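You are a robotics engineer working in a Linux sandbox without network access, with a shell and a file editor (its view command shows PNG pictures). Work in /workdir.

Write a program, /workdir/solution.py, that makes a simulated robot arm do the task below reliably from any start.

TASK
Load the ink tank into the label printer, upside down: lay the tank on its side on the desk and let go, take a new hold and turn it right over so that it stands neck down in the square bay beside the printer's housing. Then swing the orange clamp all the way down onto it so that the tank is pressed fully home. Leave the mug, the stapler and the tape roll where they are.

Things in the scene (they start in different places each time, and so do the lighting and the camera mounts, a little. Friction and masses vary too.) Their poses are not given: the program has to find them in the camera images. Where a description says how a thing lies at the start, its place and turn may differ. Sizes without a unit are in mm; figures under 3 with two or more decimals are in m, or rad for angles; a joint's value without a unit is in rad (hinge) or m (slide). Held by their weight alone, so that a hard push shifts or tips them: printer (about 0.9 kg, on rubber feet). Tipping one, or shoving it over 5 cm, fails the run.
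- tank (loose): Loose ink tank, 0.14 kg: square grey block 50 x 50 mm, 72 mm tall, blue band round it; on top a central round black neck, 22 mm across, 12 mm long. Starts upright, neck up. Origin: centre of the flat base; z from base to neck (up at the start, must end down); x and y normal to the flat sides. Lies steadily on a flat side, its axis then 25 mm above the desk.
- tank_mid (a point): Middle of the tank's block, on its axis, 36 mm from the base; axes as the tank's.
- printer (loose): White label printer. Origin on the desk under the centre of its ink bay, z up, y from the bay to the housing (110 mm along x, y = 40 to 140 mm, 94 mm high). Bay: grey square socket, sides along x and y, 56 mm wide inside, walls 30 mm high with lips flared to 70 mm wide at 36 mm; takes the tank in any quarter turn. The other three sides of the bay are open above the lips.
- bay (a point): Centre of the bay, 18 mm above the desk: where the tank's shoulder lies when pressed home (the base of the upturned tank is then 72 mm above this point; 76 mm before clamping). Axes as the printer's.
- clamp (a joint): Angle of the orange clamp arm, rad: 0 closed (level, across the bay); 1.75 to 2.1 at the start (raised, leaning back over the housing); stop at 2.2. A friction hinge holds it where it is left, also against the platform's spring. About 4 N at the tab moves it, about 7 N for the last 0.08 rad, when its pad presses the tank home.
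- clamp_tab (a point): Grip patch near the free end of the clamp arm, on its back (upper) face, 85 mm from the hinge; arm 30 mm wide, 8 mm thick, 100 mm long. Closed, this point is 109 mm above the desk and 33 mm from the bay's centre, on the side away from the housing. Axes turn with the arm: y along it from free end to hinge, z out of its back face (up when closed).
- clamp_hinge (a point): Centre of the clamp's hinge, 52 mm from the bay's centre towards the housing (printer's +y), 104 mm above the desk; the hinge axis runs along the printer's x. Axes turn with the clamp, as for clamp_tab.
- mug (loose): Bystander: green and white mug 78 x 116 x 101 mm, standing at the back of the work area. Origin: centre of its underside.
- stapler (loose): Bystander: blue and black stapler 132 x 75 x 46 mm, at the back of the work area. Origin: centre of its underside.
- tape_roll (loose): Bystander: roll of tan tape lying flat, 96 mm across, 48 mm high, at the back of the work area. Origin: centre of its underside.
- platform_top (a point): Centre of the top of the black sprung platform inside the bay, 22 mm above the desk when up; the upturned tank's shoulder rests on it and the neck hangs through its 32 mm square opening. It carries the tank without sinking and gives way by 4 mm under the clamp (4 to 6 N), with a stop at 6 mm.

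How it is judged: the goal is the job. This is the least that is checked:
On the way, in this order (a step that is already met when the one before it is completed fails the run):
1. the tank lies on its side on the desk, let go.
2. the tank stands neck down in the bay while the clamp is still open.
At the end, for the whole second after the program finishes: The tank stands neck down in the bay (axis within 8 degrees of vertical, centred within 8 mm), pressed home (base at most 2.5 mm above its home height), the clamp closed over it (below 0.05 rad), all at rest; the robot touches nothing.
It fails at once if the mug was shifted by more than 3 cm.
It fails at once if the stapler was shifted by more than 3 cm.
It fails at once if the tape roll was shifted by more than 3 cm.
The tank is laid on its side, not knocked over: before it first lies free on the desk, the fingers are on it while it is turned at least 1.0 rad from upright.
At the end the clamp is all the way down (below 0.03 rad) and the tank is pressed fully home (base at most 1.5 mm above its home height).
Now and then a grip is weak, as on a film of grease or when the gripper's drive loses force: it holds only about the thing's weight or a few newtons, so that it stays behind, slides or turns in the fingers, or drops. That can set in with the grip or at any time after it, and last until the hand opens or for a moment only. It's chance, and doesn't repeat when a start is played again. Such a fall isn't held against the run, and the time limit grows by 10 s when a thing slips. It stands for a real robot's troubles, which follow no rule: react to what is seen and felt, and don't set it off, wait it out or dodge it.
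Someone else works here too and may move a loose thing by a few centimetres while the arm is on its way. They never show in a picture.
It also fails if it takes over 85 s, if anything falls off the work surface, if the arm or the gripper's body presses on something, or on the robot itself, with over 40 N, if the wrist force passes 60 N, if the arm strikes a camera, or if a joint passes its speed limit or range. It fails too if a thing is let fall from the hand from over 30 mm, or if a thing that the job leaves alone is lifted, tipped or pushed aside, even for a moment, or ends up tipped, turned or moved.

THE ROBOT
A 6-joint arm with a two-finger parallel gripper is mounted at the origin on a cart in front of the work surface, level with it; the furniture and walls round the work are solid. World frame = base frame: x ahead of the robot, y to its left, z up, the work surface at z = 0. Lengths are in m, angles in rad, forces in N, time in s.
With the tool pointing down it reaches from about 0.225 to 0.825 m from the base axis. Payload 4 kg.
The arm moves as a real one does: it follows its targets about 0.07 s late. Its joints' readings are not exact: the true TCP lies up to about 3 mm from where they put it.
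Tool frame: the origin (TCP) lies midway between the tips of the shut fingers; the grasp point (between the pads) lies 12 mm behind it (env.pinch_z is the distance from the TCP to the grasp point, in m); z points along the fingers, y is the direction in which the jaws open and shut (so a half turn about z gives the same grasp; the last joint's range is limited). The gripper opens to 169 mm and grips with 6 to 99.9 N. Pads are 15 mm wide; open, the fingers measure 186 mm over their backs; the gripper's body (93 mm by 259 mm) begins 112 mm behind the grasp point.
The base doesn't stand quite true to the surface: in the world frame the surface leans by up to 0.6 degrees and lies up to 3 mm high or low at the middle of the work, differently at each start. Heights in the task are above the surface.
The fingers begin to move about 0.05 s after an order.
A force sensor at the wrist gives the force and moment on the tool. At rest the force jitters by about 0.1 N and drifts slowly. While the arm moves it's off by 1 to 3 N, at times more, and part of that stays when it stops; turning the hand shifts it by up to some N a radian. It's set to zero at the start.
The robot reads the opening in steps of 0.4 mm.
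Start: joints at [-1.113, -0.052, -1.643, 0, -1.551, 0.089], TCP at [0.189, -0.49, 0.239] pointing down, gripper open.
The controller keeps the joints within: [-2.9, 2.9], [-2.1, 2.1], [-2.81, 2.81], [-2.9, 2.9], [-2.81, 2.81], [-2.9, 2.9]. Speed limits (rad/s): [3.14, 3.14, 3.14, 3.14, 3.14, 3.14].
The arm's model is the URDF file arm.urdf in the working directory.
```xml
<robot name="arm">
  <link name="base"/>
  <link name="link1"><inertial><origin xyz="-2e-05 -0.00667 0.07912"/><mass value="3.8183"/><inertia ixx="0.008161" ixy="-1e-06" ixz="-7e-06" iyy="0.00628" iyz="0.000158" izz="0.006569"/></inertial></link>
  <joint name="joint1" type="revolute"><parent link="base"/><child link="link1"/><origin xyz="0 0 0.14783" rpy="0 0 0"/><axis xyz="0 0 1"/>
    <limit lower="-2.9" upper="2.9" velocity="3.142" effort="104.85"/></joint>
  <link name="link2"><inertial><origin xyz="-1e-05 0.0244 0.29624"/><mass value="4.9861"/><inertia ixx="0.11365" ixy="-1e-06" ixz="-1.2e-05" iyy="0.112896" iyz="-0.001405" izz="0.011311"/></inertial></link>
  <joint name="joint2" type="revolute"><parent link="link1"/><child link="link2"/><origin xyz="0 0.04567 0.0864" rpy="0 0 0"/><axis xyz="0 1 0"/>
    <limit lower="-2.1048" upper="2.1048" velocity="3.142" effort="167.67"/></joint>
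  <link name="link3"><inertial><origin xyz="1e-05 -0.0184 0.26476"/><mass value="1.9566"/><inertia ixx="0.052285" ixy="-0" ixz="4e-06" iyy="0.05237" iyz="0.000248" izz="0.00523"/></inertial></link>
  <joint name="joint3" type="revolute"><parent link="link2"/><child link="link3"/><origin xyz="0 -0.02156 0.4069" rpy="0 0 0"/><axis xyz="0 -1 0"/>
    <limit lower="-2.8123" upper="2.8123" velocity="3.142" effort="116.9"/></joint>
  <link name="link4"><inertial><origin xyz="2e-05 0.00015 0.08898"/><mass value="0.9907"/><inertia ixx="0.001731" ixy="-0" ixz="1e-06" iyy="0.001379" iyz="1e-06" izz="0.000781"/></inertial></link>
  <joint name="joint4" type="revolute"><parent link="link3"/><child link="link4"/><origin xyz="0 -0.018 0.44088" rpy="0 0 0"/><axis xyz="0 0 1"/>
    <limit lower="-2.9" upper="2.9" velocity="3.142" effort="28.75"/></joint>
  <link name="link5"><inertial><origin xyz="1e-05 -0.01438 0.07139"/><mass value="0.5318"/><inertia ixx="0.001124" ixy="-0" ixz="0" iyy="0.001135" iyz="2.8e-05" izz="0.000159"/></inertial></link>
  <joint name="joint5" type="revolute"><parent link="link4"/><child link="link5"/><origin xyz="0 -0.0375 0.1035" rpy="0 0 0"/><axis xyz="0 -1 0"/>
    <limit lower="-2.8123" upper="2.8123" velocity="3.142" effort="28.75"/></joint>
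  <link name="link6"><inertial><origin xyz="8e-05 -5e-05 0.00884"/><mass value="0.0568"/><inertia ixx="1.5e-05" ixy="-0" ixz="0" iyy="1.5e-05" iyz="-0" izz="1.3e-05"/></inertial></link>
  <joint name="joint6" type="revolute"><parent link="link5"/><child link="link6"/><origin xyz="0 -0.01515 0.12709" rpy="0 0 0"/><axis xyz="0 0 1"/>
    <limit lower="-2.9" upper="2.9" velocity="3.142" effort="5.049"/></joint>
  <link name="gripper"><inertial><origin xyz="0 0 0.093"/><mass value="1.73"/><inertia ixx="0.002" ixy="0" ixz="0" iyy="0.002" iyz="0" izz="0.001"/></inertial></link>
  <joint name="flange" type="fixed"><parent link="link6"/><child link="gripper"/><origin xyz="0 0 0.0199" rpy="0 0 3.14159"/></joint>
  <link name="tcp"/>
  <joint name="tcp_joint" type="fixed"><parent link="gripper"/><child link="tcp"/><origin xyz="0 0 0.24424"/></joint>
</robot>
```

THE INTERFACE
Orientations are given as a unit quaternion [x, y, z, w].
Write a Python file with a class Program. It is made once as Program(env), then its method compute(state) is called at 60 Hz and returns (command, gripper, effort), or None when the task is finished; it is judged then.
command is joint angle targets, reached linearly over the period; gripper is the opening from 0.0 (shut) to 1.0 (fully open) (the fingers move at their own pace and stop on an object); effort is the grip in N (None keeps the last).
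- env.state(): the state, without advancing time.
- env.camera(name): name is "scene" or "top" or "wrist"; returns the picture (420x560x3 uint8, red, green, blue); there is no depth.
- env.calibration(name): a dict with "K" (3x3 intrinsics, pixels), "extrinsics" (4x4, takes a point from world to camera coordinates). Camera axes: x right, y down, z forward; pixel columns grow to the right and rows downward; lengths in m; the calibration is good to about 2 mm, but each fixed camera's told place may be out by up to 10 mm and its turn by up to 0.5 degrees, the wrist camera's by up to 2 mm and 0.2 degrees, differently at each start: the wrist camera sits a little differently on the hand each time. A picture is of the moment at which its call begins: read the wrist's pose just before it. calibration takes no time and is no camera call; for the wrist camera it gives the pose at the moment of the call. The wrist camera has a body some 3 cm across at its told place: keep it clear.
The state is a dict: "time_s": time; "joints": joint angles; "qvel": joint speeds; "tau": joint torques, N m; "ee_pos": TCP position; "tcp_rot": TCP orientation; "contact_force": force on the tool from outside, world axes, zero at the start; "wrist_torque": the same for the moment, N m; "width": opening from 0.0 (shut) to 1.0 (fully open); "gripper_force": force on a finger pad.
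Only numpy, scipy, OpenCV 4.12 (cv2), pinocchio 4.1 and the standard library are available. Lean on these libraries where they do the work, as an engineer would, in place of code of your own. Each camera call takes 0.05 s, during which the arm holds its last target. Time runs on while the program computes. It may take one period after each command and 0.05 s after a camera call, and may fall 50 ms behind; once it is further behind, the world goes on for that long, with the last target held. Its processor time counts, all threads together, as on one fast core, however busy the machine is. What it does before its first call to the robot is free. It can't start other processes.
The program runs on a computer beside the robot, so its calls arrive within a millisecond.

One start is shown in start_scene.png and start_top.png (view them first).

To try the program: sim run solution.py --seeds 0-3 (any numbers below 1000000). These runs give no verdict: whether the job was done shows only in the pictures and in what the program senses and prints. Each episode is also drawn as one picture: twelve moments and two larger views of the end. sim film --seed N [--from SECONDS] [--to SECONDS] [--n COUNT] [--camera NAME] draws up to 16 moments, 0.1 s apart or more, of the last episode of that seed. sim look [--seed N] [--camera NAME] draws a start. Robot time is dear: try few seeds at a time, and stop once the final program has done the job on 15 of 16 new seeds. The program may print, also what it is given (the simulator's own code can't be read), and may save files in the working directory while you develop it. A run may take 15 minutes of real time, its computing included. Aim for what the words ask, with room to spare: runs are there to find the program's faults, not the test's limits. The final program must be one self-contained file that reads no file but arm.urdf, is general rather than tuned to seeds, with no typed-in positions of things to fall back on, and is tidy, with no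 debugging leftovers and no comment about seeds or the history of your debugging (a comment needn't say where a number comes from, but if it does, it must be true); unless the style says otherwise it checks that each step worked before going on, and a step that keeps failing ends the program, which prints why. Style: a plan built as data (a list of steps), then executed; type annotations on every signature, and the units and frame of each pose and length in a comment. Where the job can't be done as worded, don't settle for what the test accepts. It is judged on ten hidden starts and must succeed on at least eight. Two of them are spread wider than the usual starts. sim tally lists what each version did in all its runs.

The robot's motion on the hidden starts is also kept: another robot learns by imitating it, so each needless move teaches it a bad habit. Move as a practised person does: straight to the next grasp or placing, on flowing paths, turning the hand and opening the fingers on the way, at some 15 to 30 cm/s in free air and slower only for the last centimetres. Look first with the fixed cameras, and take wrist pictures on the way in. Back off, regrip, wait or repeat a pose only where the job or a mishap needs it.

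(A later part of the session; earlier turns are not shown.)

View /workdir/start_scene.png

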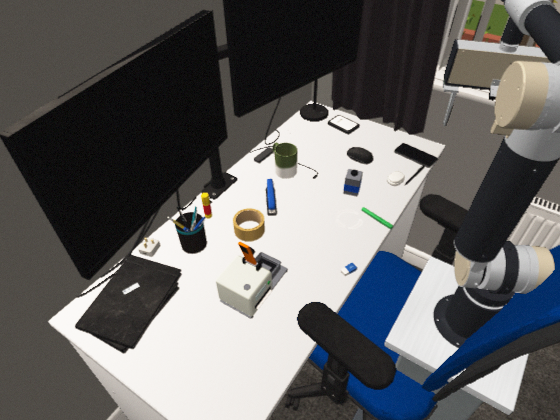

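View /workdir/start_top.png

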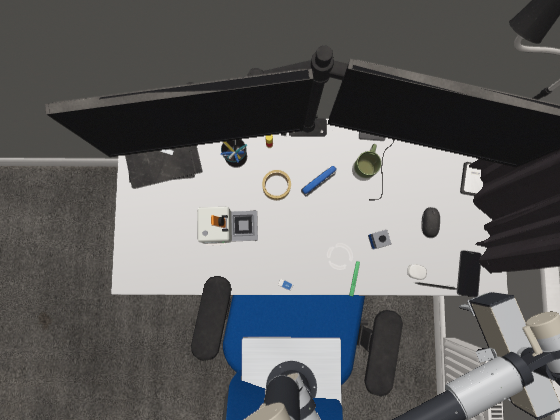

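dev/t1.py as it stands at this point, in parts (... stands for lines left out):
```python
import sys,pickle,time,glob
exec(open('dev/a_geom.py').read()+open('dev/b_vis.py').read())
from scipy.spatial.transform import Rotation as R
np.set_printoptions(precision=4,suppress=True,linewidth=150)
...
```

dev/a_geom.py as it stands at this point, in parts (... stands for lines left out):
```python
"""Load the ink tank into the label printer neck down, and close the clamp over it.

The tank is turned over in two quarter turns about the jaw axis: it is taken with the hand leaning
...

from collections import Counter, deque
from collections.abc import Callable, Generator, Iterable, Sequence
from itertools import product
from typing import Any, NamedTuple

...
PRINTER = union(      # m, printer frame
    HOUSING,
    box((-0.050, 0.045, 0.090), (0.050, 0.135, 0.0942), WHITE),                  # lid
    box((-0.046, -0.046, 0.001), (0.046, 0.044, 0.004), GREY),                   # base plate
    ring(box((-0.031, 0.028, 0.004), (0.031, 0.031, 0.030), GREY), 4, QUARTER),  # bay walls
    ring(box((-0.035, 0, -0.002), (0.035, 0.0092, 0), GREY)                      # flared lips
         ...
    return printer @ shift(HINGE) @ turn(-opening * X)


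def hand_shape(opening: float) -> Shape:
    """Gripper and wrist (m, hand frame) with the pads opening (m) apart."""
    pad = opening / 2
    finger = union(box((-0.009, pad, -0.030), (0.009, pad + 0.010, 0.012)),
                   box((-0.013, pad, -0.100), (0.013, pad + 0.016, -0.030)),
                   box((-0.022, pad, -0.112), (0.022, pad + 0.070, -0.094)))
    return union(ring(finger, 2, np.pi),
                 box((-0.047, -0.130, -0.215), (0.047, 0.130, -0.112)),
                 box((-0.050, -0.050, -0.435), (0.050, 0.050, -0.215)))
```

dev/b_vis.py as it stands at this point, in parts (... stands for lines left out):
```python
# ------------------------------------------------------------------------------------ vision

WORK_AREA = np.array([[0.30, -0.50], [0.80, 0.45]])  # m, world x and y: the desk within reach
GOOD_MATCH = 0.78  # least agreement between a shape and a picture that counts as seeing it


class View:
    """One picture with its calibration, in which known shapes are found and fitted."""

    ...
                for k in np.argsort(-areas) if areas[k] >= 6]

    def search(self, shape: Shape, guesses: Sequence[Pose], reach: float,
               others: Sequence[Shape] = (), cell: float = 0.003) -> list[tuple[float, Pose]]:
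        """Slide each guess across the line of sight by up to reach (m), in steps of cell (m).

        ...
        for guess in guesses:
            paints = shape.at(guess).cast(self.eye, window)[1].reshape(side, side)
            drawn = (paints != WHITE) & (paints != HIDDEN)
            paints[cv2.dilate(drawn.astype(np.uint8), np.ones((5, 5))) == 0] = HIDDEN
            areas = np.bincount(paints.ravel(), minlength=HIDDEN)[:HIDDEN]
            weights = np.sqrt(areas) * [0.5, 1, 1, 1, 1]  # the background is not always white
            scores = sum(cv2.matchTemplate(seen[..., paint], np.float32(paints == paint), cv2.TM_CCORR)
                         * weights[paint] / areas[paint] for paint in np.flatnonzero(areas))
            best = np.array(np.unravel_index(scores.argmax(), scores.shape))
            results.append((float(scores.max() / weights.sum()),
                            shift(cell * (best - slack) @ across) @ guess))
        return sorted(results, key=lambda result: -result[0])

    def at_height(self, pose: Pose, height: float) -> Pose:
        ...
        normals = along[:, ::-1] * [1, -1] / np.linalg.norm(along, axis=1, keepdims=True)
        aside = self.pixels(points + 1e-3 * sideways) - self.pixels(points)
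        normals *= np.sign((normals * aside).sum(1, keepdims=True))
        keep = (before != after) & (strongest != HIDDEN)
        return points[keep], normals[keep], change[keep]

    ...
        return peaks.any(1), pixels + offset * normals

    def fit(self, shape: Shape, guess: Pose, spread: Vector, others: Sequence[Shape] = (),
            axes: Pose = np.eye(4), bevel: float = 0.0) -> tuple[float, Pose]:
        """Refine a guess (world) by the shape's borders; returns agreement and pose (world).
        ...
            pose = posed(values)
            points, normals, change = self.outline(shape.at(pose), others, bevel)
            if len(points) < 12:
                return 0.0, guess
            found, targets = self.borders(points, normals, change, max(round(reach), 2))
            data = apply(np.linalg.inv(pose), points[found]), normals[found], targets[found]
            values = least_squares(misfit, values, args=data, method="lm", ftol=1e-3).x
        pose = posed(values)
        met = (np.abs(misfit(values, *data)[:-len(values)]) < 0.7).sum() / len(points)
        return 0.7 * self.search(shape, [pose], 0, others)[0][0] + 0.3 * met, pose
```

```bash
cd /workdir; python - <<'E'
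import re
a=open('dev/a_geom.py').read()
a=a.replace("box((-0.046, -0.046, 0.001), (0.046, 0.044, 0.004), GREY)","box((-0.050, -0.046, 0.001), (0.050, 0.044, 0.004), GREY)")
a=a[:a.index('def hand_shape')]+'''def hand_shape(opening: float) -> Shape:
    """Gripper and wrist (m, hand frame) with the pads opening (m) apart."""
    pad = opening / 2
    finger = union(box((-0.009, pad, -0.030), (0.009, pad + 0.010, 0.012)),
                   box((-0.012, pad, -0.112), (0.012, pad + 0.015, -0.030)))
    return union(ring(finger, 2, np.pi),
                 box((-0.028, -0.130, -0.135), (0.028, 0.130, -0.112)),
                 box((-0.034, -0.130, -0.215), (0.034, 0.130, -0.135)),
                 box((-0.045, -0.045, -0.435), (0.045, 0.045, -0.215)))


HAND_ENVELOPE = union(  # m, hand frame: what else must be kept clear
    box((-0.047, -0.130, -0.165), (0.047, 0.130, -0.112)),  # body
    box((-0.065, -0.030, -0.170), (-0.034, 0.030, -0.120)),  # fitting on the body's back
    box((0.055, -0.040, -0.232), (0.095, 0.000, -0.192)))   # wrist camera

FURNITURE = union(  # m, world: keep-out zones round the fixed furniture
    box((0, -0.05, 0.245), (0.10, 0.56, 0.62)).at(shift((0.762, -0.03, 0)) @ turn(0.135 * Z)),  # monitors
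    box((0, -0.56, 0.260), (0.10, 0.03, 0.64)).at(shift((0.775, -0.10, 0)) @ turn(-0.23 * Z)),
    box((0.35, -0.80, 0), (0.90, -0.57, 1.0)),    # curtain
    box((0.69, 0.12, 0), (0.80, 0.24, 0.17)),     # pen pot
    box((0.08, 0.19, 0), (0.36, 0.31, 0.065)),    # armrests
    box((0.00, -0.37, 0), (0.25, -0.23, 0.065)))


'''
open('dev/a_geom.py','w').write(a)
b=open('dev/b_vis.py').read()
b=b.replace("""== 0] = HIDDEN
""","""== 0] = HIDDEN
            if not slack:
                paints[unseen] = HIDDEN
""").replace("""            weights = np.sqrt(areas)""","""            if not areas.any():
                results.append((0.0, guess))
                continue
            weights = np.sqrt(areas)""").replace("keep = (before != after) & (strongest != HIDDEN)","""middle = np.array(self.picture.shape[1::-1]) / 2  # px
        inside = (np.abs(self.pixels(points) - middle) < middle - 4).all(1)
        keep = inside & (before != after) & (strongest != HIDDEN)""")
b=b.replace("GOOD_MATCH = 0.78  # least agreement between a shape and a picture that counts as seeing it","""GOOD_MATCH = 0.72  # least agreement between a shape and a picture that counts as seeing it
SURE_MATCH = 0.84  # agreement at which no other guess is tried""")
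b=b.replace("list[tuple[float, Pose]]","list[Match]").replace("tuple[float, Pose]","Match").replace("results.append((0.0, guess))","results.append(Match(0.0, guess))").replace("""results.append((float(scores.max() / weights.sum()),
                            shift""","""results.append(Match(float(scores.max() / weights.sum()),
                                 shift""").replace("-result[0]","-result.score").replace("return 0.0, guess","return Match(0.0, guess)").replace("return 0.7 * self.search(shape, [pose], 0, others)[0][0] + 0.3 * met, pose","return Match(0.7 * self.search(shape, [pose], 0, others)[0].score + 0.3 * met, pose)")
b=b.replace("class View:",'''class Match(NamedTuple):
    """A shape found in a picture."""

    score: float  # agreement with the picture, 0 to 1
    pose: Pose    # m, world


def best(matches: Iterable[Match]) -> Match:
    """The match that agrees best; one of score 0 if there is none."""
    return max(matches, key=lambda match: match.score, default=Match(0.0, np.eye(4)))


class View:''').replace("best = np.array(np.unravel","peak = np.array(np.unravel").replace("(best - slack)","(peak - slack)")
b=b.rstrip()+'''

    def track(self, shape: Shape, last: Pose, others: Sequence[Shape] = (), bevel: float = 0.0) -> Match:
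        """Find a shape that may have slid and turned on the desk from its last pose (world)."""
        rise = 0.003 if np.linalg.norm(last[:3, 3] - self.eye) < 0.7 else 0  # m; only near views tell
        found = []
        for yaws in ([0], [-0.7, -0.45, -0.2, 0.2, 0.45, 0.7]):  # rad
            guesses = [placed(turn(yaw * Z) @ last, last[:3, 3]) for yaw in yaws]
            rough = self.at_height(self.search(shape, guesses, 0.06, others, 0.004)[0].pose, last[2, 3])
            found.append(self.fit(shape, rough, (0.01, 0.01, rise, 0, 0, 0.2), others, bevel=bevel))
            if found[-1].score > SURE_MATCH:
                break
        return best(found)

    def find_tank(self, seeds: Iterable[Array], stances: Sequence[Pose]) -> Match:
        """The tank resting on the desk near one of the seeds (m, world), in one of the stances."""
        rough = [match for seed in seeds for match in
                 self.search(TANK, [placed(stance, seed) for stance in stances], 0.04, cell=0.004)[:3]]
        return best(self.fit(TANK, self.at_height(pose, pose[2, 3] - tank_bottom(pose)),
                             (0.01, 0.01, 0.001, 0, 0, 0.2), bevel=TANK_BEVEL)
                    for _, pose in sorted(rough, key=lambda match: -match.score)[:4])

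    def find_leaning_tank(self, seeds: Iterable[Array], others: Sequence[Shape]) -> Match:
        """The tank in any attitude near one of the seeds (m, world), among others (world)."""
        rough = [match for seed in seeds for match in
                 self.search(TANK, [placed(stance, seed) for stance in LEANING], 0.04, others, 0.005)[:8]]
        spread = (0.02, 0.02, 0.02, 0.3, 0.3, 0.3)
        closer = [self.fit(TANK, pose, spread, others, bevel=TANK_BEVEL)
                  for _, pose in sorted(rough, key=lambda match: -match.score)[:8]]
        return best(self.fit(TANK, pose, spread, others, bevel=TANK_BEVEL) for _, pose in closer)

    def find_printer(self) -> Match:
        """The printer, seen from above as a black platform next to an orange clamp."""
        guesses = [shift(bay * [1, 1, 0]) @ turn((azimuth(clamp - bay) - QUARTER) * Z)
                   for clamp, bay in product(self.blobs(ORANGE, 0.15)[:2], self.blobs(BLACK, PLATFORM_TOP))
                   if 0.04 < np.linalg.norm((clamp - bay)[:2]) < 0.12]
        rough = best(self.search(PRINTER, [guess], 0.012, cell=0.004)[0] for guess in guesses)
        return self.track(PRINTER, self.at_height(rough.pose, 0)) if guesses else rough


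def tank_bottom(tank: Pose) -> float:
    """Height (m, world z) of the lowest point of a tank (world)."""
    up = tank[2, :3]
    block = TANK_WIDTH / 2 * np.abs(up[:2]).sum() + TANK_HALF * abs(up[2])
    return float(tank[2, 3] - max(block, -NECK_END * up[2]))


YAW_STEP = QUARTER / 6  # rad; the stances below are orientations of the tank in the world
UPRIGHT = [turn(k * YAW_STEP * Z) for k in range(6)]
RESTING = (UPRIGHT + [stance @ turn(np.pi * X) for stance in UPRIGHT]
           + [turn(k * YAW_STEP * Z) @ turn(QUARTER * X) for k in range(24)])
LEANING = [turn(yaw * Z) @ turn(pitch * X) @ turn(roll * Z) for yaw, pitch, roll in
           product(np.arange(16) * QUARTER / 4, np.arange(1, 9) * QUARTER / 4, np.arange(3) * QUARTER / 3)]


'''
open('dev/b_vis.py','w').write(b)
E
cat > dev/c_motion.py <<'E'
# ------------------------------------------------------------------------------------ motion

FREE_SPEED = 0.27   # m/s
NEAR_SPEED = 0.12   # m/s, over the last centimetres
TOUCH_SPEED = 0.02  # m/s, when feeling for a contact
TURN_RATE = 1.1     # rad/s, of the hand
JOINT_RATE = 2.0    # rad/s
FULL_OPENING = 0.169  # m


class Waypoint(NamedTuple):
    """A pose that the hand passes."""

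    pose: Pose    # m, world
    speed: float  # m/s on the way there


def duration(start: Pose, route: Sequence[Waypoint]) -> float:
    """Time (s) that a route takes from a start (world)."""
    poses = [start] + [point.pose for point in route]
    return sum(max(distance(before, pose) / speed, angle(before, pose) / TURN_RATE)
               for before, (pose, speed) in zip(poses, route))


def curve(start: Pose, leave: Array, arrive: Array, end: Pose,
          turning: tuple[float, float] = (0.0, 1.0)) -> list[Waypoint]:
    """A Bezier route between hand poses (world), with handles leave and arrive (m, world axes).

    The hand turns evenly between the two shares of the way given by turning, and its heading never
    passes the direction towards the robot, where the last joint's range ends.
    """
    shares = np.linspace(0, 1, 13)[1:]
    controls = np.array([start[:3, 3], start[:3, 3] + leave, end[:3, 3] + arrive, end[:3, 3]])
    flip = turn(np.pi * X)[:3, :3]
    first, last = (pin.rpy.matrixToRpy(pose[:3, :3] @ flip) for pose in (start, end))
    route = []
    for position, share in zip(BPoly(controls[:, None], [0, 1])(shares), np.interp(shares, turning, (0, 1))):
        pose = shift(position)
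        pose[:3, :3] = pin.rpy.rpyToMatrix(first + share * (last - first)) @ flip
        route.append(Waypoint(pose, FREE_SPEED))
    return route


class Arm:
    """Turns a route, which may be changed at any time, into smooth joint targets.

    A guide pose runs along the route, and the hand follows a moving average of the guide.
    """

    WINDOW = np.hanning(28)[1:-1] / np.hanning(28).sum()

    def __init__(self, env: Any) -> None:
        self.model = pin.buildModelFromUrdf("arm.urdf")
        self.data = self.model.createData()
        self.tcp = self.model.getFrameId("tcp")
        self.tip = float(env.pinch_z)  # m, hand z of the fingertips
        self.state = env.state()
        self.joints = np.array(self.state["joints"])  # rad, the last target
        self.route: deque[Waypoint] = deque()
        self.guide = self.hand  # m, world
        self.trail = deque([self.guide] * len(self.WINDOW), len(self.WINDOW))
        self.lagging = False
        self.opening = FULL_OPENING  # m, ordered

    @property
    def hand(self) -> Pose:
        """Measured pose of the hand (m, world)."""
        return self.forward(np.asarray(self.state["joints"]))

    @property
    def width(self) -> float:
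        """Measured opening (m)."""
        return self.state["width"] * FULL_OPENING

    @property
    def force(self) -> Array:
        """Measured force on the tool (N, world axes)."""
        return np.array(self.state["contact_force"])

    @property
    def moving(self) -> bool:
        """Whether the targets have yet to come to rest."""
        return bool(self.route) or self.lagging or np.abs(self.trail[0] - self.guide).max() > 1e-5

    def forward(self, joints: Array) -> Pose:
        """Pose of the hand (m, world) at these joint angles (rad)."""
        pin.framesForwardKinematics(self.model, self.data, joints)
        return self.data.oMf[self.tcp].homogeneous @ shift(-self.tip * Z)

    def inverse(self, hand: Pose, joints: Array) -> Array:
        """Joint angles (rad) for a hand pose (m, world), near the given ones."""
        goal = hand @ shift(self.tip * Z)
        for _ in range(12):
            jacobian = pin.computeFrameJacobian(self.model, self.data, joints, self.tcp,
                                                pin.LOCAL_WORLD_ALIGNED)
            pin.framesForwardKinematics(self.model, self.data, joints)
            now = self.data.oMf[self.tcp]
            error = np.append(goal[:3, 3] - now.translation, pin.log3(goal[:3, :3] @ now.rotation.T))
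            if np.abs(error).max() < 1e-5:
                break
            joints = joints + jacobian.T @ np.linalg.solve(jacobian @ jacobian.T + 1e-4 * np.eye(6), error)
        return joints

    def strain(self, poses: Sequence[Pose]) -> float:
        """Cost (s) for coming near a joint limit or a singularity along hand poses (world)."""
        joints, cost = self.joints, 0.0
        for pose in poses:
            joints = self.inverse(pose, joints)
            spare = (self.model.upperPositionLimit - np.abs(joints)).min()  # rad
            bend = -joints[[2, 4]].max()                                    # rad
            if spare < 0.1 or bend < 0.2 or distance(self.forward(joints), pose) > 0.001:
                return np.inf
            cost = max(cost, 10 * (0.25 - spare), 6 * (0.6 - bend))
        return cost

    def remaining(self) -> float:
        """How far the hand is from the end of its route (m), a radian counting as 0.1 m."""
        end = self.route[-1].pose if self.route else self.guide
        return distance(self.hand, end) + 0.1 * angle(self.hand, end)

    def retarget(self, end: Pose) -> None:
        """Move the rest of the route along so that it ends at another pose (world)."""
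        route = self.route or [Waypoint(self.guide, NEAR_SPEED)]
        change = end @ np.linalg.inv(route[-1].pose)
        self.route = deque(Waypoint(change @ pose, speed) for pose, speed in route)

    def halt(self, pose: Pose | None = None) -> None:
        """Drop the route and stop at once, at a pose (world) or else at the last target."""
        self.route.clear()
        self.guide = self.forward(self.joints) if pose is None else pose
        self.trail.extend([self.guide] * len(self.WINDOW))

    def advance(self) -> Array:
        """Joint targets (rad) for the next period."""
        if not self.lagging:
            time = PERIOD
            while self.route and time > 0:
                needed = duration(self.guide, [self.route[0]])
                if needed > time:
                    self.guide = between(self.guide, self.route[0].pose, time / needed)
                else:
                    self.guide = self.route.popleft().pose
                time -= needed
            self.trail.append(self.guide)
        target = np.tensordot(self.WINDOW, np.array(self.trail), 1)
        left, _, right = np.linalg.svd(target[:3, :3])
        target[:3, :3] = left @ right
        step = self.inverse(target, self.joints) - self.joints
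        excess = np.abs(step).max() / (JOINT_RATE * PERIOD)
        self.lagging = excess > 1
        self.joints = self.joints + step / max(excess, 1)
        return self.joints


# ---------------------------------------------------------------------------------- planning

MARGIN = 0.035               # m, clearance below which a path is penalised
MAX_TILT = np.radians(62)    # rad, of the hand from the vertical
GRASP_TILTS = np.radians([-60, -52, -45, -38, -30, -15, 0, 15, 30, 38, 45, 52, 60])  # rad
STAND_OFF = 0.085            # m, length of the straight way in to a grasp
REACH_OPENING = 0.095        # m, on the way to the tank
RELEASE_OPENING = 0.085      # m, on letting go


class Option(NamedTuple):
    """One way of doing a move."""

    cost: float                            # s, not counting what stands in the way
    route: Callable[[], list[Waypoint]]    # builds the route
    later: Sequence[Pose] = ()             # hand poses (world) that this choice commits to


def crowding(gap: Array) -> Array:
    """Cost (s) of passing something at a gap (m)."""
    return np.where(gap > 0.002, 8 * np.clip(1 - gap / MARGIN, 0, 1) ** 2, np.inf)


def grasps(tank: Pose, along: float) -> list[tuple[Pose, float]]:
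    """Hand poses (world), each with its tilt (rad), that grip a tank (world) at tank z = along (m)."""
    spot = apply(tank, along * Z)
    sides = [sign * tank[:3, k] for k in (0, 1) for sign in (1, -1) if abs(tank[2, k]) < 0.72]
    level = [(hand_pose(spot, azimuth(side) + QUARTER, tilt), side, tilt)
             for side, tilt in product(sides, GRASP_TILTS)]
    return [(placed(turn(np.cross(hand[:3, 1], side)) @ hand, spot), tilt) for hand, side, tilt in level]


def tilt_for(hold: Pose, pitch: float) -> float:
    """Tilt (rad) of the hand at which a held tank (hand frame) has its neck pitch (rad) from down."""
    return float((pitch - np.arctan2(hold[0, 2], hold[2, 2]) + np.pi) % (2 * np.pi) - np.pi)


def holding(hold: Pose, middle: Vector, heading: float, pitch: float) -> Pose:
    """Hand pose (world) that puts a held tank (hand frame) at middle (m, world), pitched (rad)."""
    return hand_pose(middle, heading, tilt_for(hold, pitch)) @ shift(-hold[:3, 3])


def heading_of(hand: Pose) -> float:
    """Heading (rad) of a hand pose (world)."""
    return azimuth(np.cross(Z, hand[:3, 1]))


class Clutter:
    """Distance field of whatever else stands on the desk, carved from the two fixed views."""

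    CELL = 0.008                                 # m
    LOW = np.append(WORK_AREA[0], 0.004)         # m, world
    HIGH = np.append(WORK_AREA[1], 0.160)        # m, world
    TALLEST = 0.105                              # m, the mug

    def __init__(self, views: Sequence[View], errors: Sequence[Array], known: Shape) -> None:
        """Each view sees things displaced by its error (m, world); known (world) is left out."""
        axes = (np.arange(low, high, self.CELL) for low, high in zip(self.LOW, self.HIGH))
        grid = np.stack(np.meshgrid(*axes, indexing="ij"), -1)
        filled = grid[..., 2] < self.TALLEST
        for view, error in zip(views, errors):
            colours = view.colours(grid.reshape(len(grid), -1, 3) + error)
            filled &= view.likeness(colours)[..., WHITE].reshape(filled.shape) < 0.2
        grown = known._replace(halves=known.halves + 0.008)
        filled[filled] = np.isinf(grown.cast(views[0].eye, grid[filled])[0])
        self.field = ndimage.distance_transform_edt(~filled, self.CELL)

    def gap(self, points: Array) -> Array:
        """Distance (m) of points (m, world) from the clutter."""
        return ndimage.map_coordinates(self.field, ((points - self.LOW) / self.CELL).T, order=1, cval=1.0)


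E
cat > dev/d_job.py <<'E'
# ----------------------------------------------------------------------------------- the job

GRIP_FORCE = 40.0   # N
TOUCH_FORCE = 3.0   # N, tells that the held tank has been set down
BUMP_FORCE = 18.0   # N, ends a move through free air
PRESS_FORCE = 14.0  # N, on the closed clamp
SEAT = np.array([0, 0, PLATFORM_TOP + TANK_HALF])    # m, printer frame: middle of the seated tank
HOVER = np.array([0, 0, LIP_TOP + NECK_END + 0.010])  # m, printer frame: the same, clear of the lips


class Job:
    """What is known about the scene, and the actions that the plan's steps are made of."""

    def __init__(self, env: Any) -> None:
        self.env = env
        self.arm = Arm(env)
        self.tank: Pose              # m, world, where it last was
        self.printer: Pose           # m, world
        self.clamp: float            # rad, 0 when closed
        self.scene_error: Array      # m, world: how far the scene camera sees things displaced
        self.clutter: Clutter | None = None
        self.hold: Pose | None = None  # m, hand frame: the tank while it is gripped
        self.lost = False            # the tank is not where it was thought to be
        self.laid = False            # the tank has lain free on its side

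    # What the plan asks about.

    def unsurveyed(self) -> bool:
        return self.clutter is None

    def tank_lost(self) -> bool:
        return self.lost

    def tank_free(self) -> bool:
        return not (self.unsurveyed() or self.lost or self.tank_held())

    def tank_held(self) -> bool:
        return self.hold is not None

    def tank_lying(self) -> bool:
        return self.tank_free() and abs(self.tank[2, 2]) < 0.15 and self.tank[2, 3] < TANK_WIDTH / 2 + 0.008

    def tank_turnable(self) -> bool:
        return self.tank_free() and self.laid and bool(self.choose(self.second_grasps(), self.solids()))

    def held_for_bay(self) -> bool:
        return self.tank_held() and self.laid and abs(tilt_for(self.hold, 0)) < MAX_TILT and \
            relative(self.hold, np.eye(4))[2, 3] < 0.003

    def tank_seated(self) -> bool:
        if not self.tank_free():
            return False
        tank = relative(self.printer, self.tank)
        return tank[2, 2] < -0.98 and np.abs(tank[:3, 3] - SEAT).max() < 0.007

    def clamp_closed(self) -> bool:
        return self.clamp < 0.06

    # Looking.

    def look(self, camera: str) -> View:
        """Take a picture."""
        self.arm.state = self.env.state()
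        hand = hand_shape(self.arm.width).at(self.arm.hand)
        calibration = self.env.calibration(camera)
        return View(self.env.camera(camera), calibration, hand)

    def lose_tank(self, reason: str) -> StepFailed:
        """Note that the tank has to be looked for."""
        if self.hold is not None:
            self.tank = self.arm.hand @ self.hold
        self.hold, self.lost = None, True
        return StepFailed(reason)

    def see_tank(self, view: View, others: Sequence[Shape] = ()) -> None:
        """Update the free tank from a wrist picture; others (world) may hide it."""
        match = view.track(TANK, self.tank, others, TANK_BEVEL)
        if match.score < GOOD_MATCH:
            raise self.lose_tank("the tank is not where it was")
        self.tank = match.pose
        self.laid |= self.tank_lying()

    def see_hold(self, view: View, fresh: bool = False) -> None:
        """Update the hold from a wrist picture; unless the grip is fresh, only if it has slipped."""
        hand = self.arm.hand
        tank = hand @ self.hold
        spread = (0.005, 0.002, 0.005, 0, 0.15, 0)
        match = view.fit(TANK, tank, spread, axes=hand, bevel=TANK_BEVEL)
        if match.score < SURE_MATCH:
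            guesses = [placed(turn(swing * hand[:3, 1]) @ tank, tank[:3, 3]) for swing in np.linspace(-1, 1, 9)]
            rough = view.search(TANK, guesses, 0.04, cell=0.004)[0].pose
            other = view.fit(TANK, rough, (0.02, 0.002, 0.02, 0, 0.2, 0), axes=hand, bevel=TANK_BEVEL)
            match = other if other.score > match.score + 0.03 else match
        hold = relative(hand, match.pose)
        if match.score < GOOD_MATCH - 0.1:
            raise self.lose_tank("the tank is not seen in the fingers")
        if fresh or distance(hold, self.hold) > 0.003 or angle(hold, self.hold) > 0.05:
            self.hold = hold

    def see_printer(self, view: View, error: Vector = (0, 0, 0), least: float = 0.0) -> None:
        """Update the printer if it is seen at least (m) away; the view is out by error (m, world)."""
        tank = self.tank if self.hold is None else self.arm.hand @ self.hold
        cover = union(TANK.at(tank), CLAMP.at(clamp_pose(self.printer, self.clamp))).at(shift(error))
        match = view.track(PRINTER, shift(error) @ self.printer, [cover._replace(halves=cover.halves + 0.002)])
        printer = relative(shift(error), match.pose)
        if match.score > GOOD_MATCH and distance(printer, self.printer) >= least:
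            self.printer = printer

    def see_clamp(self, view: View, printer: Pose) -> None:
        """Update the clamp's angle from a picture that shows the printer at this pose (world)."""
        rough = best(view.search(CLAMP, [clamp_pose(printer, opening) for opening in np.arange(0, 2.25, 0.1)],
                                 0, cell=0.005))
        match = view.fit(CLAMP, rough.pose, (0.001, 0.001, 0, 0.2, 0, 0), axes=printer)
        self.clamp = -float(pin.log3(relative(printer, match.pose)[:3, :3])[0])

    # Choosing moves.

    def solids(self, bay: bool = True) -> list[Shape]:
        """The parts of the printer to keep clear of (world), with or without the bay."""
        parts = [HOUSING, box((-0.015, -CLAMP_LENGTH, -0.014), (0.015, 0, CLAMP_BACK))
                 .at(clamp_pose(np.eye(4), self.clamp))]
        if bay:
            parts += [box((-0.037, -0.037, 0), (0.037, 0.037, LIP_TOP)),
                      box((-0.050, -0.046, 0), (0.050, 0.044, 0.004))]
        return [union(*parts).at(self.printer)]

    def choose(self, options: Iterable[Option], solids: Sequence[Shape],
               opening: float = REACH_OPENING) -> list[Waypoint]:
        """The quickest route that keeps clear of everything, with the fingers opening (m) apart.

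        Solids (world) count besides the furniture and the clutter. Empty if no option is safe.
        """
        probes = union(hand_shape(opening), HAND_ENVELOPE).edges(0.04)[0]  # m, hand frame
        load = np.zeros((0, 3)) if self.hold is None else TANK.at(self.hold).edges(0.03)[0]
        lowest, chosen = np.inf, []
        for option in sorted(options, key=lambda option: option.cost)[:150]:
            if option.cost >= lowest - 0.05:
                break
            route = option.route()
            poses = [point.pose for point in route[:0:-2][::-1] or route]
            points = np.vstack([apply(pose, probes) for pose in [*poses, *option.later]])
            if points[:, 2].min() < 0.003:
                continue
            points = np.vstack([points] + [apply(pose, load) for pose in poses])
            cost = option.cost
            for obstacle in (self.clutter, *solids, FURNITURE):
                if cost < lowest:
                    cost += crowding(obstacle.gap(points).min())
            if cost < lowest:
                cost += self.arm.strain([*poses, *option.later])
            if cost < lowest:
                lowest, chosen = cost, route
        return chosen

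    def start(self, route: list[Waypoint]) -> None:
        """Set off along a chosen route."""
        if not route:
            raise StepFailed("no safe way was found")
        self.arm.route.extend(route)

    def way_to(self, grasp: Pose) -> list[Waypoint]:
        """Route to a grasp (world): a mere swing if the fingers are already round the tank."""
        here = self.arm.guide
        if distance(here, grasp) < 0.015 and here[:3, 1] @ grasp[:3, 1] > 0.98:
            return [Waypoint(grasp, NEAR_SPEED)]
        back = 0.4 * Z - grasp[:3, 2]
        back /= np.linalg.norm(back)
        entry = shift(STAND_OFF * back) @ grasp
        way = entry[:3, 3] - here[:3, 3]
        return curve(here, way * [0.4, 0.4, 0], 0.2 * np.linalg.norm(way) * back, entry, (0, 0.85)) + \
            [Waypoint(grasp, NEAR_SPEED)]

    def grasp_option(self, grasp: Pose, tilt: float, end_tilt: float, later: Sequence[Pose] = ()) -> Option:
        """Reaching for a grasp (world) after which the hand goes from tilt to end_tilt (rad)."""
        cost = duration(self.arm.guide, [Waypoint(grasp, FREE_SPEED)]) + 4 * (tilt ** 2 + end_tilt ** 2)
        return Option(cost - abs(grasp[:3, 1] @ self.printer[:3, 0]), partial(self.way_to, grasp), later)

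    def over_bay(self, hold: Pose, middle: Array) -> Pose:
        """Hand pose (world) that has a held tank (hand frame) neck down at middle (m, printer frame).

        The hand leans away from the housing.
        """
        side = 1 if tilt_for(hold, 0) > 0.1 else -1
        return holding(hold, apply(self.printer, middle), azimuth(side * self.printer[:3, 1]), 0)

    def first_grasps(self) -> list[Option]:
        """Grasps from which the tank can be laid on its side."""
        options = []
        for grasp, tilt in grasps(self.tank, 0):
            end_tilt = min(abs(tilt_for(relative(grasp, self.tank), pitch)) for pitch in (QUARTER, -QUARTER))
            if end_tilt < MAX_TILT:
                options.append(self.grasp_option(grasp, tilt, end_tilt))
        return options

    def second_grasps(self) -> list[Option]:
        """Grasps from which the tank can be stood in the bay, the fingers clear of the lips."""
        options = []
        for grasp, tilt in grasps(self.tank, -0.004):
            hold = relative(grasp, self.tank)
            if abs(tilt_for(hold, 0)) < MAX_TILT:
                later = [self.over_bay(hold, HOVER), self.over_bay(hold, SEAT + 0.01 * Z)]
                options.append(self.grasp_option(grasp, tilt, tilt_for(hold, 0), later))
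        return options

    def lay_options(self) -> list[Option]:
        """Places for the held tank: best on its side with the neck pointing away from the printer."""
        here, away = self.arm.guide, azimuth(-self.printer[:3, 1])
        xs, ys = np.meshgrid(*(np.arange(low + 0.09, high - 0.09, 0.03) for low, high in WORK_AREA.T))
        spots = np.column_stack([xs.ravel(), ys.ravel(), np.full(xs.size, 0.01)])  # m, world
        room = np.minimum(self.clutter.gap(spots), self.solids()[0].gap(spots) - 0.08) - NECK_END
        costs = crowding(room) + sum(np.linalg.norm(spots - pose[:3, 3], axis=1) ** 2
                                     for pose in (here, here, self.printer)) / FREE_SPEED
        nearest = np.argsort(costs)[:20]
        options = []
        for pitch, flip, skew in product((QUARTER, -QUARTER, np.pi), (0, np.pi), (0, -0.35, 0.35)):
            if abs(tilt_for(self.hold, pitch)) > MAX_TILT:
                continue
            heading = away + flip + skew
            end = holding(self.hold, np.zeros(3), heading, pitch)
            end = shift((SET_DOWN_GAP - tank_bottom(end @ self.hold)) * Z) @ end
            cost = (10 if pitch == np.pi else 3 * (1 - np.sin(pitch) * np.cos(flip + skew))) + \
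                0.5 * abs(heading_of(end) - heading_of(here))
            for k, lift in product(nearest[np.isfinite(costs[nearest])], (0.05, 0.12)):  # lift in m
                goal = shift(spots[k] * [1, 1, 0]) @ end
                next_grasp = hand_pose(goal[:3, 3], heading, np.sin(pitch) * QUARTER / 2)
                options.append(Option(cost + costs[k] + 8 * lift,
                                      partial(curve, here, lift * Z, lift * Z, goal, (0.1, 0.9)), [next_grasp]))
        return options

    # Moving.

    def watch_grip(self) -> None:
        """Notice a held tank leaving the fingers."""
        if self.tank_held() and self.arm.width < TANK_WIDTH - 0.006:
            raise self.lose_tank("the tank has left the fingers")

    def travel(self, until: Callable[[], bool] = lambda: False) -> Action:
        """Follow the route until a condition is met or the hand is at rest."""
        usual = self.arm.force
        while self.arm.moving and not until():
            yield
            self.watch_grip()
            if np.linalg.norm(self.arm.force - usual) > BUMP_FORCE:
                self.arm.halt(self.arm.hand)
                yield from self.back_off(0.03 * Z)
                raise StepFailed("the hand bumped into something")

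    def back_off(self, offset: Array) -> Action:
        """Start away by an offset (m, world); whatever follows flows on from this move."""
        self.arm.route.append(Waypoint(shift(offset) @ self.arm.guide, 1.5 * NEAR_SPEED))
        while self.arm.route:
            yield

    def feel(self, limit: float, usual: Array) -> Action:
        """Follow the route until the upward force is limit (N) above the usual force (N, world).

        Returns the extra force (N, world axes) at that moment, or None if the route ran out.
        """
        while self.arm.moving:
            yield
            self.watch_grip()
            extra = self.arm.force - usual
            if extra[2] > limit:
                self.arm.halt(shift((self.arm.hand[2, 3] - self.arm.forward(self.arm.joints)[2, 3]) * Z)
                              @ self.arm.forward(self.arm.joints))
                return extra
        return None

    def fingers(self, opening: float, enough: float = np.inf) -> Action:
        """Order an opening (m), and wait until the fingers stop or are wider than enough (m)."""
        self.arm.opening = opening
        widths: deque[float] = deque(maxlen=6)
        for tick in range(120):
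            yield
            widths.append(self.arm.width)
            if widths[-1] > enough or (tick > 12 and np.ptp(widths) < 0.0005):
                return

    def release(self) -> Action:
        """Let go of the tank."""
        self.hold = None
        yield from self.fingers(RELEASE_OPENING, TANK_WIDTH + 0.015)

    def pick(self, options: Iterable[Option]) -> Action:
        """Reach for the tank, correcting the aim by wrist pictures on the way in, and grip it."""
        self.start(self.choose(options, self.solids()))
        grasp = relative(self.tank, self.arm.route[-1].pose)  # m, tank frame
        if len(self.arm.route) > 1:
            self.arm.opening = REACH_OPENING
        for remaining, tolerance in ((0.17, 0.03), (0.075, 0.015)):  # m
            if self.arm.remaining() < remaining:
                continue
            yield from self.travel(lambda: self.arm.remaining() < remaining)
            before = self.tank
            self.see_tank(self.look("wrist"), [PRINTER.at(self.printer)])
            if distance(before, self.tank) > tolerance or angle(before, self.tank) > 0.25:
                raise StepFailed("the tank has been moved")
            self.arm.retarget(self.tank @ grasp)
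        yield from self.travel(lambda: self.arm.remaining() < 0.004)
        yield from self.fingers(0.0)
        if abs(self.arm.width - TANK_WIDTH) > 0.005:
            raise self.lose_tank("the fingers did not close on the tank's sides")
        self.hold = relative(self.arm.hand, self.tank)
        self.see_hold(self.look("wrist"), fresh=True)

    def lift(self) -> Action:
        """Set off with the tank and see that it comes along; if it stays behind, let go of it."""
        height, hold = self.arm.hand[2, 3], self.hold
        resting = self.arm.hand @ hold
        yield from self.travel(lambda: self.arm.hand[2, 3] > height + 0.008)
        self.see_hold(self.look("wrist"))
        if distance(hold, self.hold) > 0.005:
            self.arm.halt()
            yield from self.release()
            self.tank = placed(self.tank, resting[:3, 3])
            raise StepFailed("the tank stayed behind")

    # The steps.

    def survey(self) -> Action:
        """Find the printer, the clamp, the tank and the clutter with the two fixed cameras."""
        top, scene = self.look("top"), self.look("scene")
        printers = [top.find_printer()]
        tanks = [top.find_tank(scene.blobs(BLUE, 0.03)[:6] + top.blobs(GREY, 0.06)[:6], UPRIGHT)]
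        if min(printers[0].score, tanks[0].score) < GOOD_MATCH:
            raise StepFailed("the top camera does not show both the printer and the tank")
        printers.append(scene.track(PRINTER, printers[0].pose))
        tanks.append(scene.track(TANK, tanks[0].pose, bevel=TANK_BEVEL))
        first, second = max(printers, tanks, key=lambda pair: pair[1].score)
        if second.score < GOOD_MATCH:
            raise StepFailed("the two fixed cameras do not agree")
        self.scene_error = (second.pose[:3, 3] - first.pose[:3, 3]) / 2
        self.printer = shift(self.scene_error) @ printers[0].pose
        self.tank = shift(self.scene_error) @ tanks[0].pose
        self.see_clamp(top, printers[0].pose)
        self.clutter = Clutter((top, scene), (-self.scene_error, self.scene_error),
                               union(TANK.at(self.tank), *self.solids()))
        yield

    def find_again(self) -> Action:
        """After a mishap: open the hand, draw back to where the wrist camera sees the spot, and look."""
        yield from self.fingers(REACH_OPENING, TANK_WIDTH + 0.015)
        here, spot = self.arm.guide, self.tank[:3, 3] * [1, 1, 0]
        options = []
        for lean, rise in product((0, 0.25, 0.5), (0.17, 0.24)):  # rad towards the robot, m
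            tilted = hand_pose(spot, heading_of(here), 0.3 * np.arcsin(here[2, 0]))
            goal = placed(turn(-lean * Y) @ tilted, spot) @ shift((-0.02, 0, -rise))
            options.append(Option(lean + 5 * rise + (distance(here, goal) < 0.02),
                                  partial(curve, here, 0.5 * distance(here, goal) * Z, 0 * Z, goal, (0.2, 1))))
        self.start(self.choose(options, self.solids(bay=False)))
        yield from self.travel()
        printer = PRINTER.at(self.printer)
        for camera in ("wrist", "scene", "top"):
            view = self.look(camera)
            seeds = sorted(view.blobs(BLUE, 0.04), key=lambda seed: np.linalg.norm(seed - spot))[:3]
            match = view.find_tank(seeds + [spot + 0.03 * Z], RESTING)
            if camera == "wrist" and match.score < SURE_MATCH:
                seated = self.printer @ shift(SEAT) @ turn(np.pi * X)
                match = best([match, view.track(TANK, seated, [printer], TANK_BEVEL),
                              view.find_leaning_tank(seeds[:1] + [seated[:3, 3]], [printer])])
            if match.score > GOOD_MATCH:
                self.tank, self.lost = match.pose, False
                self.laid |= self.tank_lying()
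                return

    def take_tank(self) -> Action:
        """Grip the tank so that it can be laid on its side."""
        yield from self.pick(self.first_grasps())

    def lay_tank(self) -> Action:
        """Turn the tank on the way to a free spot, lower it until the desk is felt, and let go."""
        self.start(self.choose(self.lay_options(), self.solids(), RELEASE_OPENING))
        end = self.arm.route[-1].pose
        goal, heading = end @ self.hold, heading_of(end)
        pitch = np.arcsin(end[2, 0]) - tilt_for(self.hold, 0)
        yield from self.lift()
        yield from self.travel(lambda: self.arm.remaining() < 0.045)
        self.see_hold(self.look("wrist"))
        if abs(tilt_for(self.hold, pitch)) > MAX_TILT + 0.05:
            raise StepFailed("the tank has turned in the fingers")
        end = holding(self.hold, goal[:3, 3], heading, pitch)
        self.arm.retarget(end)
        self.arm.route.append(Waypoint(shift(-(SET_DOWN_GAP + 0.008) * Z) @ end, TOUCH_SPEED))
        yield from self.travel(lambda: self.arm.hand[2, 3] < end[2, 3] + 0.002)
        yield from self.feel(TOUCH_FORCE, self.arm.force)
        self.tank = self.arm.hand @ self.hold
        yield from self.release()
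        self.see_tank(self.look("wrist"))
        self.see_printer(self.look("scene"), self.scene_error, 0.012)

    def take_new_hold(self) -> Action:
        """Grip the lying tank from its base's side, so that it can be turned neck down."""
        yield from self.pick(self.second_grasps())

    def load_tank(self) -> Action:
        """Turn the tank neck down on the way to the bay, lower it onto the platform, and let go."""
        here, end = self.arm.guide, self.over_bay(self.hold, HOVER)
        arrive = 0.02 * Z - 0.05 * self.printer[:3, 1]  # m, world axes
        self.start(self.choose([Option(8 * lift, partial(curve, here, lift * Z, arrive, end, (0.08, 0.8)))
                                for lift in (0.08, 0.13, 0.18)], self.solids(bay=False), TANK_WIDTH))
        yield from self.lift()
        for camera, remaining in (("scene", 0.17), ("wrist", 0.06), ("wrist", 0.015)):  # m
            yield from self.travel(lambda: self.arm.remaining() < remaining)
            view = self.look(camera)
            if camera == "scene":
                self.see_printer(view, self.scene_error, 0.012)
            else:
                self.see_hold(view)
                self.see_printer(view)
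            if not self.held_for_bay():
                raise StepFailed("the tank has slipped in the fingers")
            self.arm.retarget(self.over_bay(self.hold, HOVER))
        yield from self.lower_into_bay()
        self.tank = self.arm.hand @ self.hold
        yield from self.release()
        yield from self.back_off(0.03 * Z - 0.04 * self.arm.guide[:3, 2])
        self.see_tank(self.look("wrist"), [PRINTER.at(self.printer)])

    def lower_into_bay(self) -> Action:
        """Lower the tank until the platform is felt, giving way sideways if it meets a lip."""
        aside = np.zeros(3)  # m, world axes
        mouth = self.over_bay(self.hold, (LIP_TOP + TANK_HALF + 0.003) * Z)
        seat = self.over_bay(self.hold, SEAT)
        self.arm.route.append(Waypoint(mouth, NEAR_SPEED / 2))
        usual = None
        for _ in range(5):
            self.arm.route.append(Waypoint(shift(aside - 0.005 * Z) @ seat, 1.3 * TOUCH_SPEED))
            if usual is None:
                yield from self.travel(lambda: self.arm.hand[2, 3] < mouth[2, 3] + 0.001)
                usual = self.arm.force
            push = yield from self.feel(TOUCH_FORCE, usual)
            if push is None or self.arm.hand[2, 3] < seat[2, 3] + 0.005:
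                return
            step = 0.0025 * push * [1, 1, 0] / max(np.linalg.norm(push[:2]), 0.5)
            aside += step
            self.arm.route.append(Waypoint(shift(step + 0.002 * Z) @ self.arm.guide, TOUCH_SPEED))
            yield from self.travel()
        yield from self.back_off(0.04 * Z)
        raise StepFailed("the tank does not go down into the bay")

    def clamp_stroke(self, lean: float) -> list[Waypoint]:
        """Route of the shut fingers from behind the clamp until it is nearly closed.

        The hand leans along the hinge by lean (rad). While the clamp leans back, the fingers' side
        pushes its free end; after that their tips push on the tab.
        """
        fingers = turn(lean * Y) @ hand_pose(np.zeros(3), -QUARTER, 0) @ shift(-self.arm.tip * Z)
        tip = np.array([0, FINGER_HALF, FINGER_HALF * abs(np.sin(lean))])  # m, printer axes, from the contact
        route = []
        for opening in np.linspace(self.clamp + 0.22, 0.1, 16):
            reach = CLAMP_LENGTH if opening > QUARTER else CLAMP_TAB
            contact = apply(clamp_pose(np.eye(4), opening), np.array([0, -reach, CLAMP_BACK]))
            route.append(Waypoint(self.printer @ shift(contact + tip - (reach - CLAMP_TAB) * Z) @ fingers,
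                                  NEAR_SPEED))
        return route

    def close_clamp(self) -> Action:
        """Reach over the clamp, push it round and down until it is felt to stop, and lift away."""
        here, options = self.arm.guide, []
        for lean, rise in product(np.linspace(-0.54, 0.54, 7), (0.08, 0.11)):  # rad, m
            stroke = [point.pose for point in self.clamp_stroke(lean)]
            leave = max(stroke[0][2, 3] + rise - here[2, 3], 0) * Z
            options.append(Option(2 * abs(lean) + 8 * rise,
                                  partial(curve, here, leave, rise * Z, stroke[0], (0, 0.8)), stroke[:1]))
        self.start(self.choose(options, self.solids(bay=False), 0.0))
        lean = -np.arcsin(self.arm.route[-1].pose[:3, 2] @ self.printer[:3, 0])
        yield from self.travel(lambda: self.arm.hand[2, 3] > 0.125)
        self.arm.opening = 0.0
        yield from self.travel(lambda: self.arm.remaining() < 0.13)
        self.see_printer(self.look("wrist"))
        self.tank = placed(self.tank, apply(self.printer, SEAT))
        stroke = self.clamp_stroke(lean)
        self.arm.retarget(stroke[0].pose)
        yield from self.travel(lambda: not self.arm.route)
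        usual = self.arm.force
        self.arm.route.extend(stroke + [Waypoint(shift(-0.017 * Z) @ stroke[-1].pose, TOUCH_SPEED)])
        stop = yield from self.feel(PRESS_FORCE, usual)
        yield from self.back_off(0.05 * Z)
        yield from self.travel()
        self.see_clamp(self.look("wrist"), self.printer)
        if stop is None:
            raise StepFailed("the clamp was not felt to stop")


# ---------------------------------------------------------------------------------- the plan

class Step(NamedTuple):
    """One step of the plan."""

    name: str
    ready: Callable[[Job], bool]      # the step can begin
    action: Callable[[Job], Action]
    worked: Callable[[Job], bool]     # checked before going on


PLAN = [
    Step("look over the desk", Job.unsurveyed, Job.survey, Job.tank_free),
    Step("take the tank", Job.tank_free, Job.take_tank, Job.tank_held),
    Step("lay the tank on its side", Job.tank_held, Job.lay_tank, Job.tank_lying),
    Step("take a new hold", Job.tank_turnable, Job.take_new_hold, Job.held_for_bay),
    Step("stand the tank in the bay", Job.held_for_bay, Job.load_tank, Job.tank_seated),
    Step("close the clamp", Job.tank_seated, Job.close_clamp, Job.clamp_closed),
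]
RECOVERY = Step("find the tank again", Job.tank_lost, Job.find_again, Job.tank_free)
MAX_FAILURES = 4  # of any one step


def execute(job: Job, plan: Sequence[Step]) -> Action:
    """Run the steps in order; after a mishap, resume at the latest step that can begin."""
    failures: Counter[str] = Counter()
    pending = list(plan)
    while True:
        step = pending.pop(0)
        try:
            yield from step.action(job)
            if not step.worked(job):
                raise StepFailed("its result is not what was wanted")
            if step is plan[-1]:
                print("The tank is loaded and the clamp is closed.")
                return
        except StepFailed as failure:
            job.arm.halt()
            failures[step.name] += 1
            print(f"Could not {step.name}: {failure}.")
            if failures[step.name] >= MAX_FAILURES:
                print(f"Giving up: this step has failed {MAX_FAILURES} times.")
                return
            pending = []
        if RECOVERY.ready(job):
            pending = [RECOVERY]
        elif not pending:
            pending = list(plan[next(k for k in reversed(range(len(plan))) if plan[k].ready(job)):])


class Program:
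    """The robot's program: advances the plan by one period per call."""

    def __init__(self, env: Any) -> None:
        self.job = Job(env)
        self.run = execute(self.job, PLAN)

    def compute(self, state: dict[str, Any]) -> tuple[Array, float, float] | None:
        """Joint targets (rad), opening (0 to 1) and grip (N); None when finished."""
        arm = self.job.arm
        arm.state = state
        try:
            next(self.run)
        except StopIteration:
            return None
        return arm.advance(), arm.opening / FULL_OPENING, GRIP_FORCE
E
sed -i 's/^from itertools import product/from functools import partial\nfrom itertools import product/; /^CLAMP_RAISED/d' dev/a_geom.py
sed -i 's/^SEAT = /SET_DOWN_GAP = 0.009  # m, above the desk, from where the tank is lowered by feel\nFINGER_HALF = 0.0075  # m, half the width of a fingertip\nSEAT = /' dev/d_job.py
cat > dev/e_log.py <<'E'

# ---- development wrapper
import pickle, time, os
np.set_printoptions(precision=4,suppress=True,linewidth=170)
LOG={'pics':[],'ticks':[]};CUR={}
def now(): return CUR['env'].state()['time_s']
def fmt(p): return f"{(p[:3,3]*1000).round(1)} rpy{np.degrees(pin.rpy.matrixToRpy(p[:3,:3].copy())).round(1)}"
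def wrap(cls,name,show):
    f=getattr(cls,name)
    def g(self,*a,**k):
        t=time.process_time();r=f(self,*a,**k);dt=time.process_time()-t
        LOG.setdefault('text',[]).append(f"{now():6.2f} {name} {dt*1000:.0f}ms {show(self,r,a)}");return r
    setattr(cls,name,g)
_fit=View.fit
def fit2(self,*a,**k):
    r=_fit(self,*a,**k);CUR.setdefault('sc',[]).append(round(float(r.score),2));return r
View.fit=fit2
wrap(View,'track',lambda s,r,a:f"{'tank' if a[0] is TANK else 'printer'} {r.score:.2f} {fmt(r.pose)} d={((r.pose-a[1])[:3,3]*1000).round(1)}")
for n in ('find_tank','find_leaning_tank'): wrap(View,n,lambda s,r,a:f"{r.score:.2f} {fmt(r.pose)}")
wrap(Job,'see_hold',lambda s,r,a:f"{CUR['sc']} {(s.hold[:3,3]*1000).round(1)} g={-np.degrees(tilt_for(s.hold,0)):.1f} F={s.arm.state['gripper_force']:.1f}")
wrap(Job,'see_clamp',lambda s,r,a:f"{CUR['sc'][-1:]} {s.clamp:.3f}")
def _ch(s,r,a):
    if not r: return 'none'
    pr=union(hand_shape(.06),HAND_ENVELOPE).edges(0.04)[0];P=np.vstack([apply(w.pose,pr) for w in r[::-2]]);e=r[-1].pose
    return f"{(e[:3,3]*1000).round()} head {np.degrees(heading_of(e)):.0f} tilt {np.degrees(np.arcsin(e[2,0])):.0f} lean {np.degrees(np.arcsin(e[2,1])):.0f} gaps clutter {s.clutter.gap(P).min():.3f} furn {FURNITURE.gap(P).min():.3f} prn {a[1][0].gap(P).min():.3f}"
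wrap(Job,'choose',_ch)
wrap(Arm,'halt',lambda s,r,a:f"{fmt(s.hand)} F={s.force.round(1)}")
_look=Job.look
class Env:
    def __init__(s,e): s.e=e
    def __getattr__(s,n): return getattr(s.e,n)
    def camera(s,n): CUR['img']=s.e.camera(n);return CUR['img']
    def calibration(s,n): CUR['cal']=s.e.calibration(n);return CUR['cal']
def look2(self,n):
    v=_look(self,n);CUR['sc']=[]
    LOG['pics'].append(dict(n=n,img=CUR['img'],cal=CUR['cal'],st=self.arm.state,hand=self.arm.hand,**{k:getattr(self,k,None) for k in('tank','hold','printer','clamp','scene_error')}));return v
Job.look=look2
_print=print
def print(*a): LOG.setdefault('text',[]).append(f"{now():6.2f} >>> {a[0]}");_print(f"{now():6.2f}",*a)
_P=Program
class Program(_P):
    def __init__(s,env): CUR['env']=env;LOG.update(pics=[],ticks=[],text=[]);super().__init__(Env(env))
    def mishap(s,st,r): return r
    def compute(s,st):
        try: r=super().compute(st)
        except Exception:
            import traceback;print(traceback.format_exc());r=None
        if r is not None:
            r=s.mishap(st,r)
            LOG['ticks'].append(np.r_[st['time_s'],st['ee_pos'],st['contact_force'],st['width']*.169,st['gripper_force'],r[1]*.169,st['joints'],r[0],s.job.hold is not None])
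        if r is None or (np.linalg.norm(st['contact_force'])>35):
            nm='data/r_%d'%(LOG['pics'][0]['cal']['K'][0][0]*1e4%1e5)
            pickle.dump(LOG,open(nm+'.pkl','wb'));open(nm+'.txt','w').write('\n'.join(LOG['text'])+'\n')
            T=np.array(LOG['ticks']).reshape(-1,23);w=T[(T[:,22]>0)&(T[:,8]<20),0]
            _print(nm,'weak grip',w[[0,-1]] if len(w) else None)
        return r
E
cat > dev/build.sh <<'E'
cd /workdir; cat dev/a_geom.py dev/b_vis.py dev/c_motion.py dev/d_job.py > solution.py; cat solution.py dev/e_log.py > dev/logged.py
E
cat > dev/dry.py <<'E'
import glob
exec(open('dev/logged.py').read())
d=pickle.load(open(glob.glob('data/p0*')[0],'rb'))
class E:
    pinch_z=.0115
    def state(s): return d['st']
    def camera(s,n): return d[n][0]
    def calibration(s,n): return d[n][1]
p=Program(E());j=p.job;list(j.survey())
def go(r):
    j.start(r);n=0;m=0
    while j.arm.moving: q=j.arm.joints;m=max(m,abs(j.arm.advance()-q).max()*60);n+=1
    LOG['text'].append(f'   {n/60:.2f}s {m:.2f} {j.arm.joints}')
go(j.choose(j.first_grasps(),j.solids()));j.hold=relative(j.arm.guide,j.tank)
go(j.choose(j.lay_options(),j.solids()));j.arm.guide=shift(-.009*Z)@j.arm.guide;j.tank=j.arm.guide@j.hold;j.hold=None
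go(j.choose(j.second_grasps(),j.solids()));j.hold=relative(j.arm.guide,j.tank)
_print('\n'.join(LOG['text']))
E
sh dev/build.sh; OMP_NUM_THREADS=1 python dev/dry.py
```

```text
Traceback (most recent call last):
  File "/workdir/dev/dry.py", line 15, in <module>
    go(j.choose(j.lay_options(),j.solids()));j.arm.guide=shift(-.009*Z)@j.arm.guide;j.tank=j.arm.guide@j.hold;j.hold=None
    ~~^^^^^^^^^^^^^^^^^^^^^^^^^^^^^^^^^^^^^^
  File "/workdir/dev/dry.py", line 11, in go
    j.start(r);n=0;m=0
    ~~~~~~~^^^
  File "<string>", line 872, in start
StepFailed: no safe way was found
```

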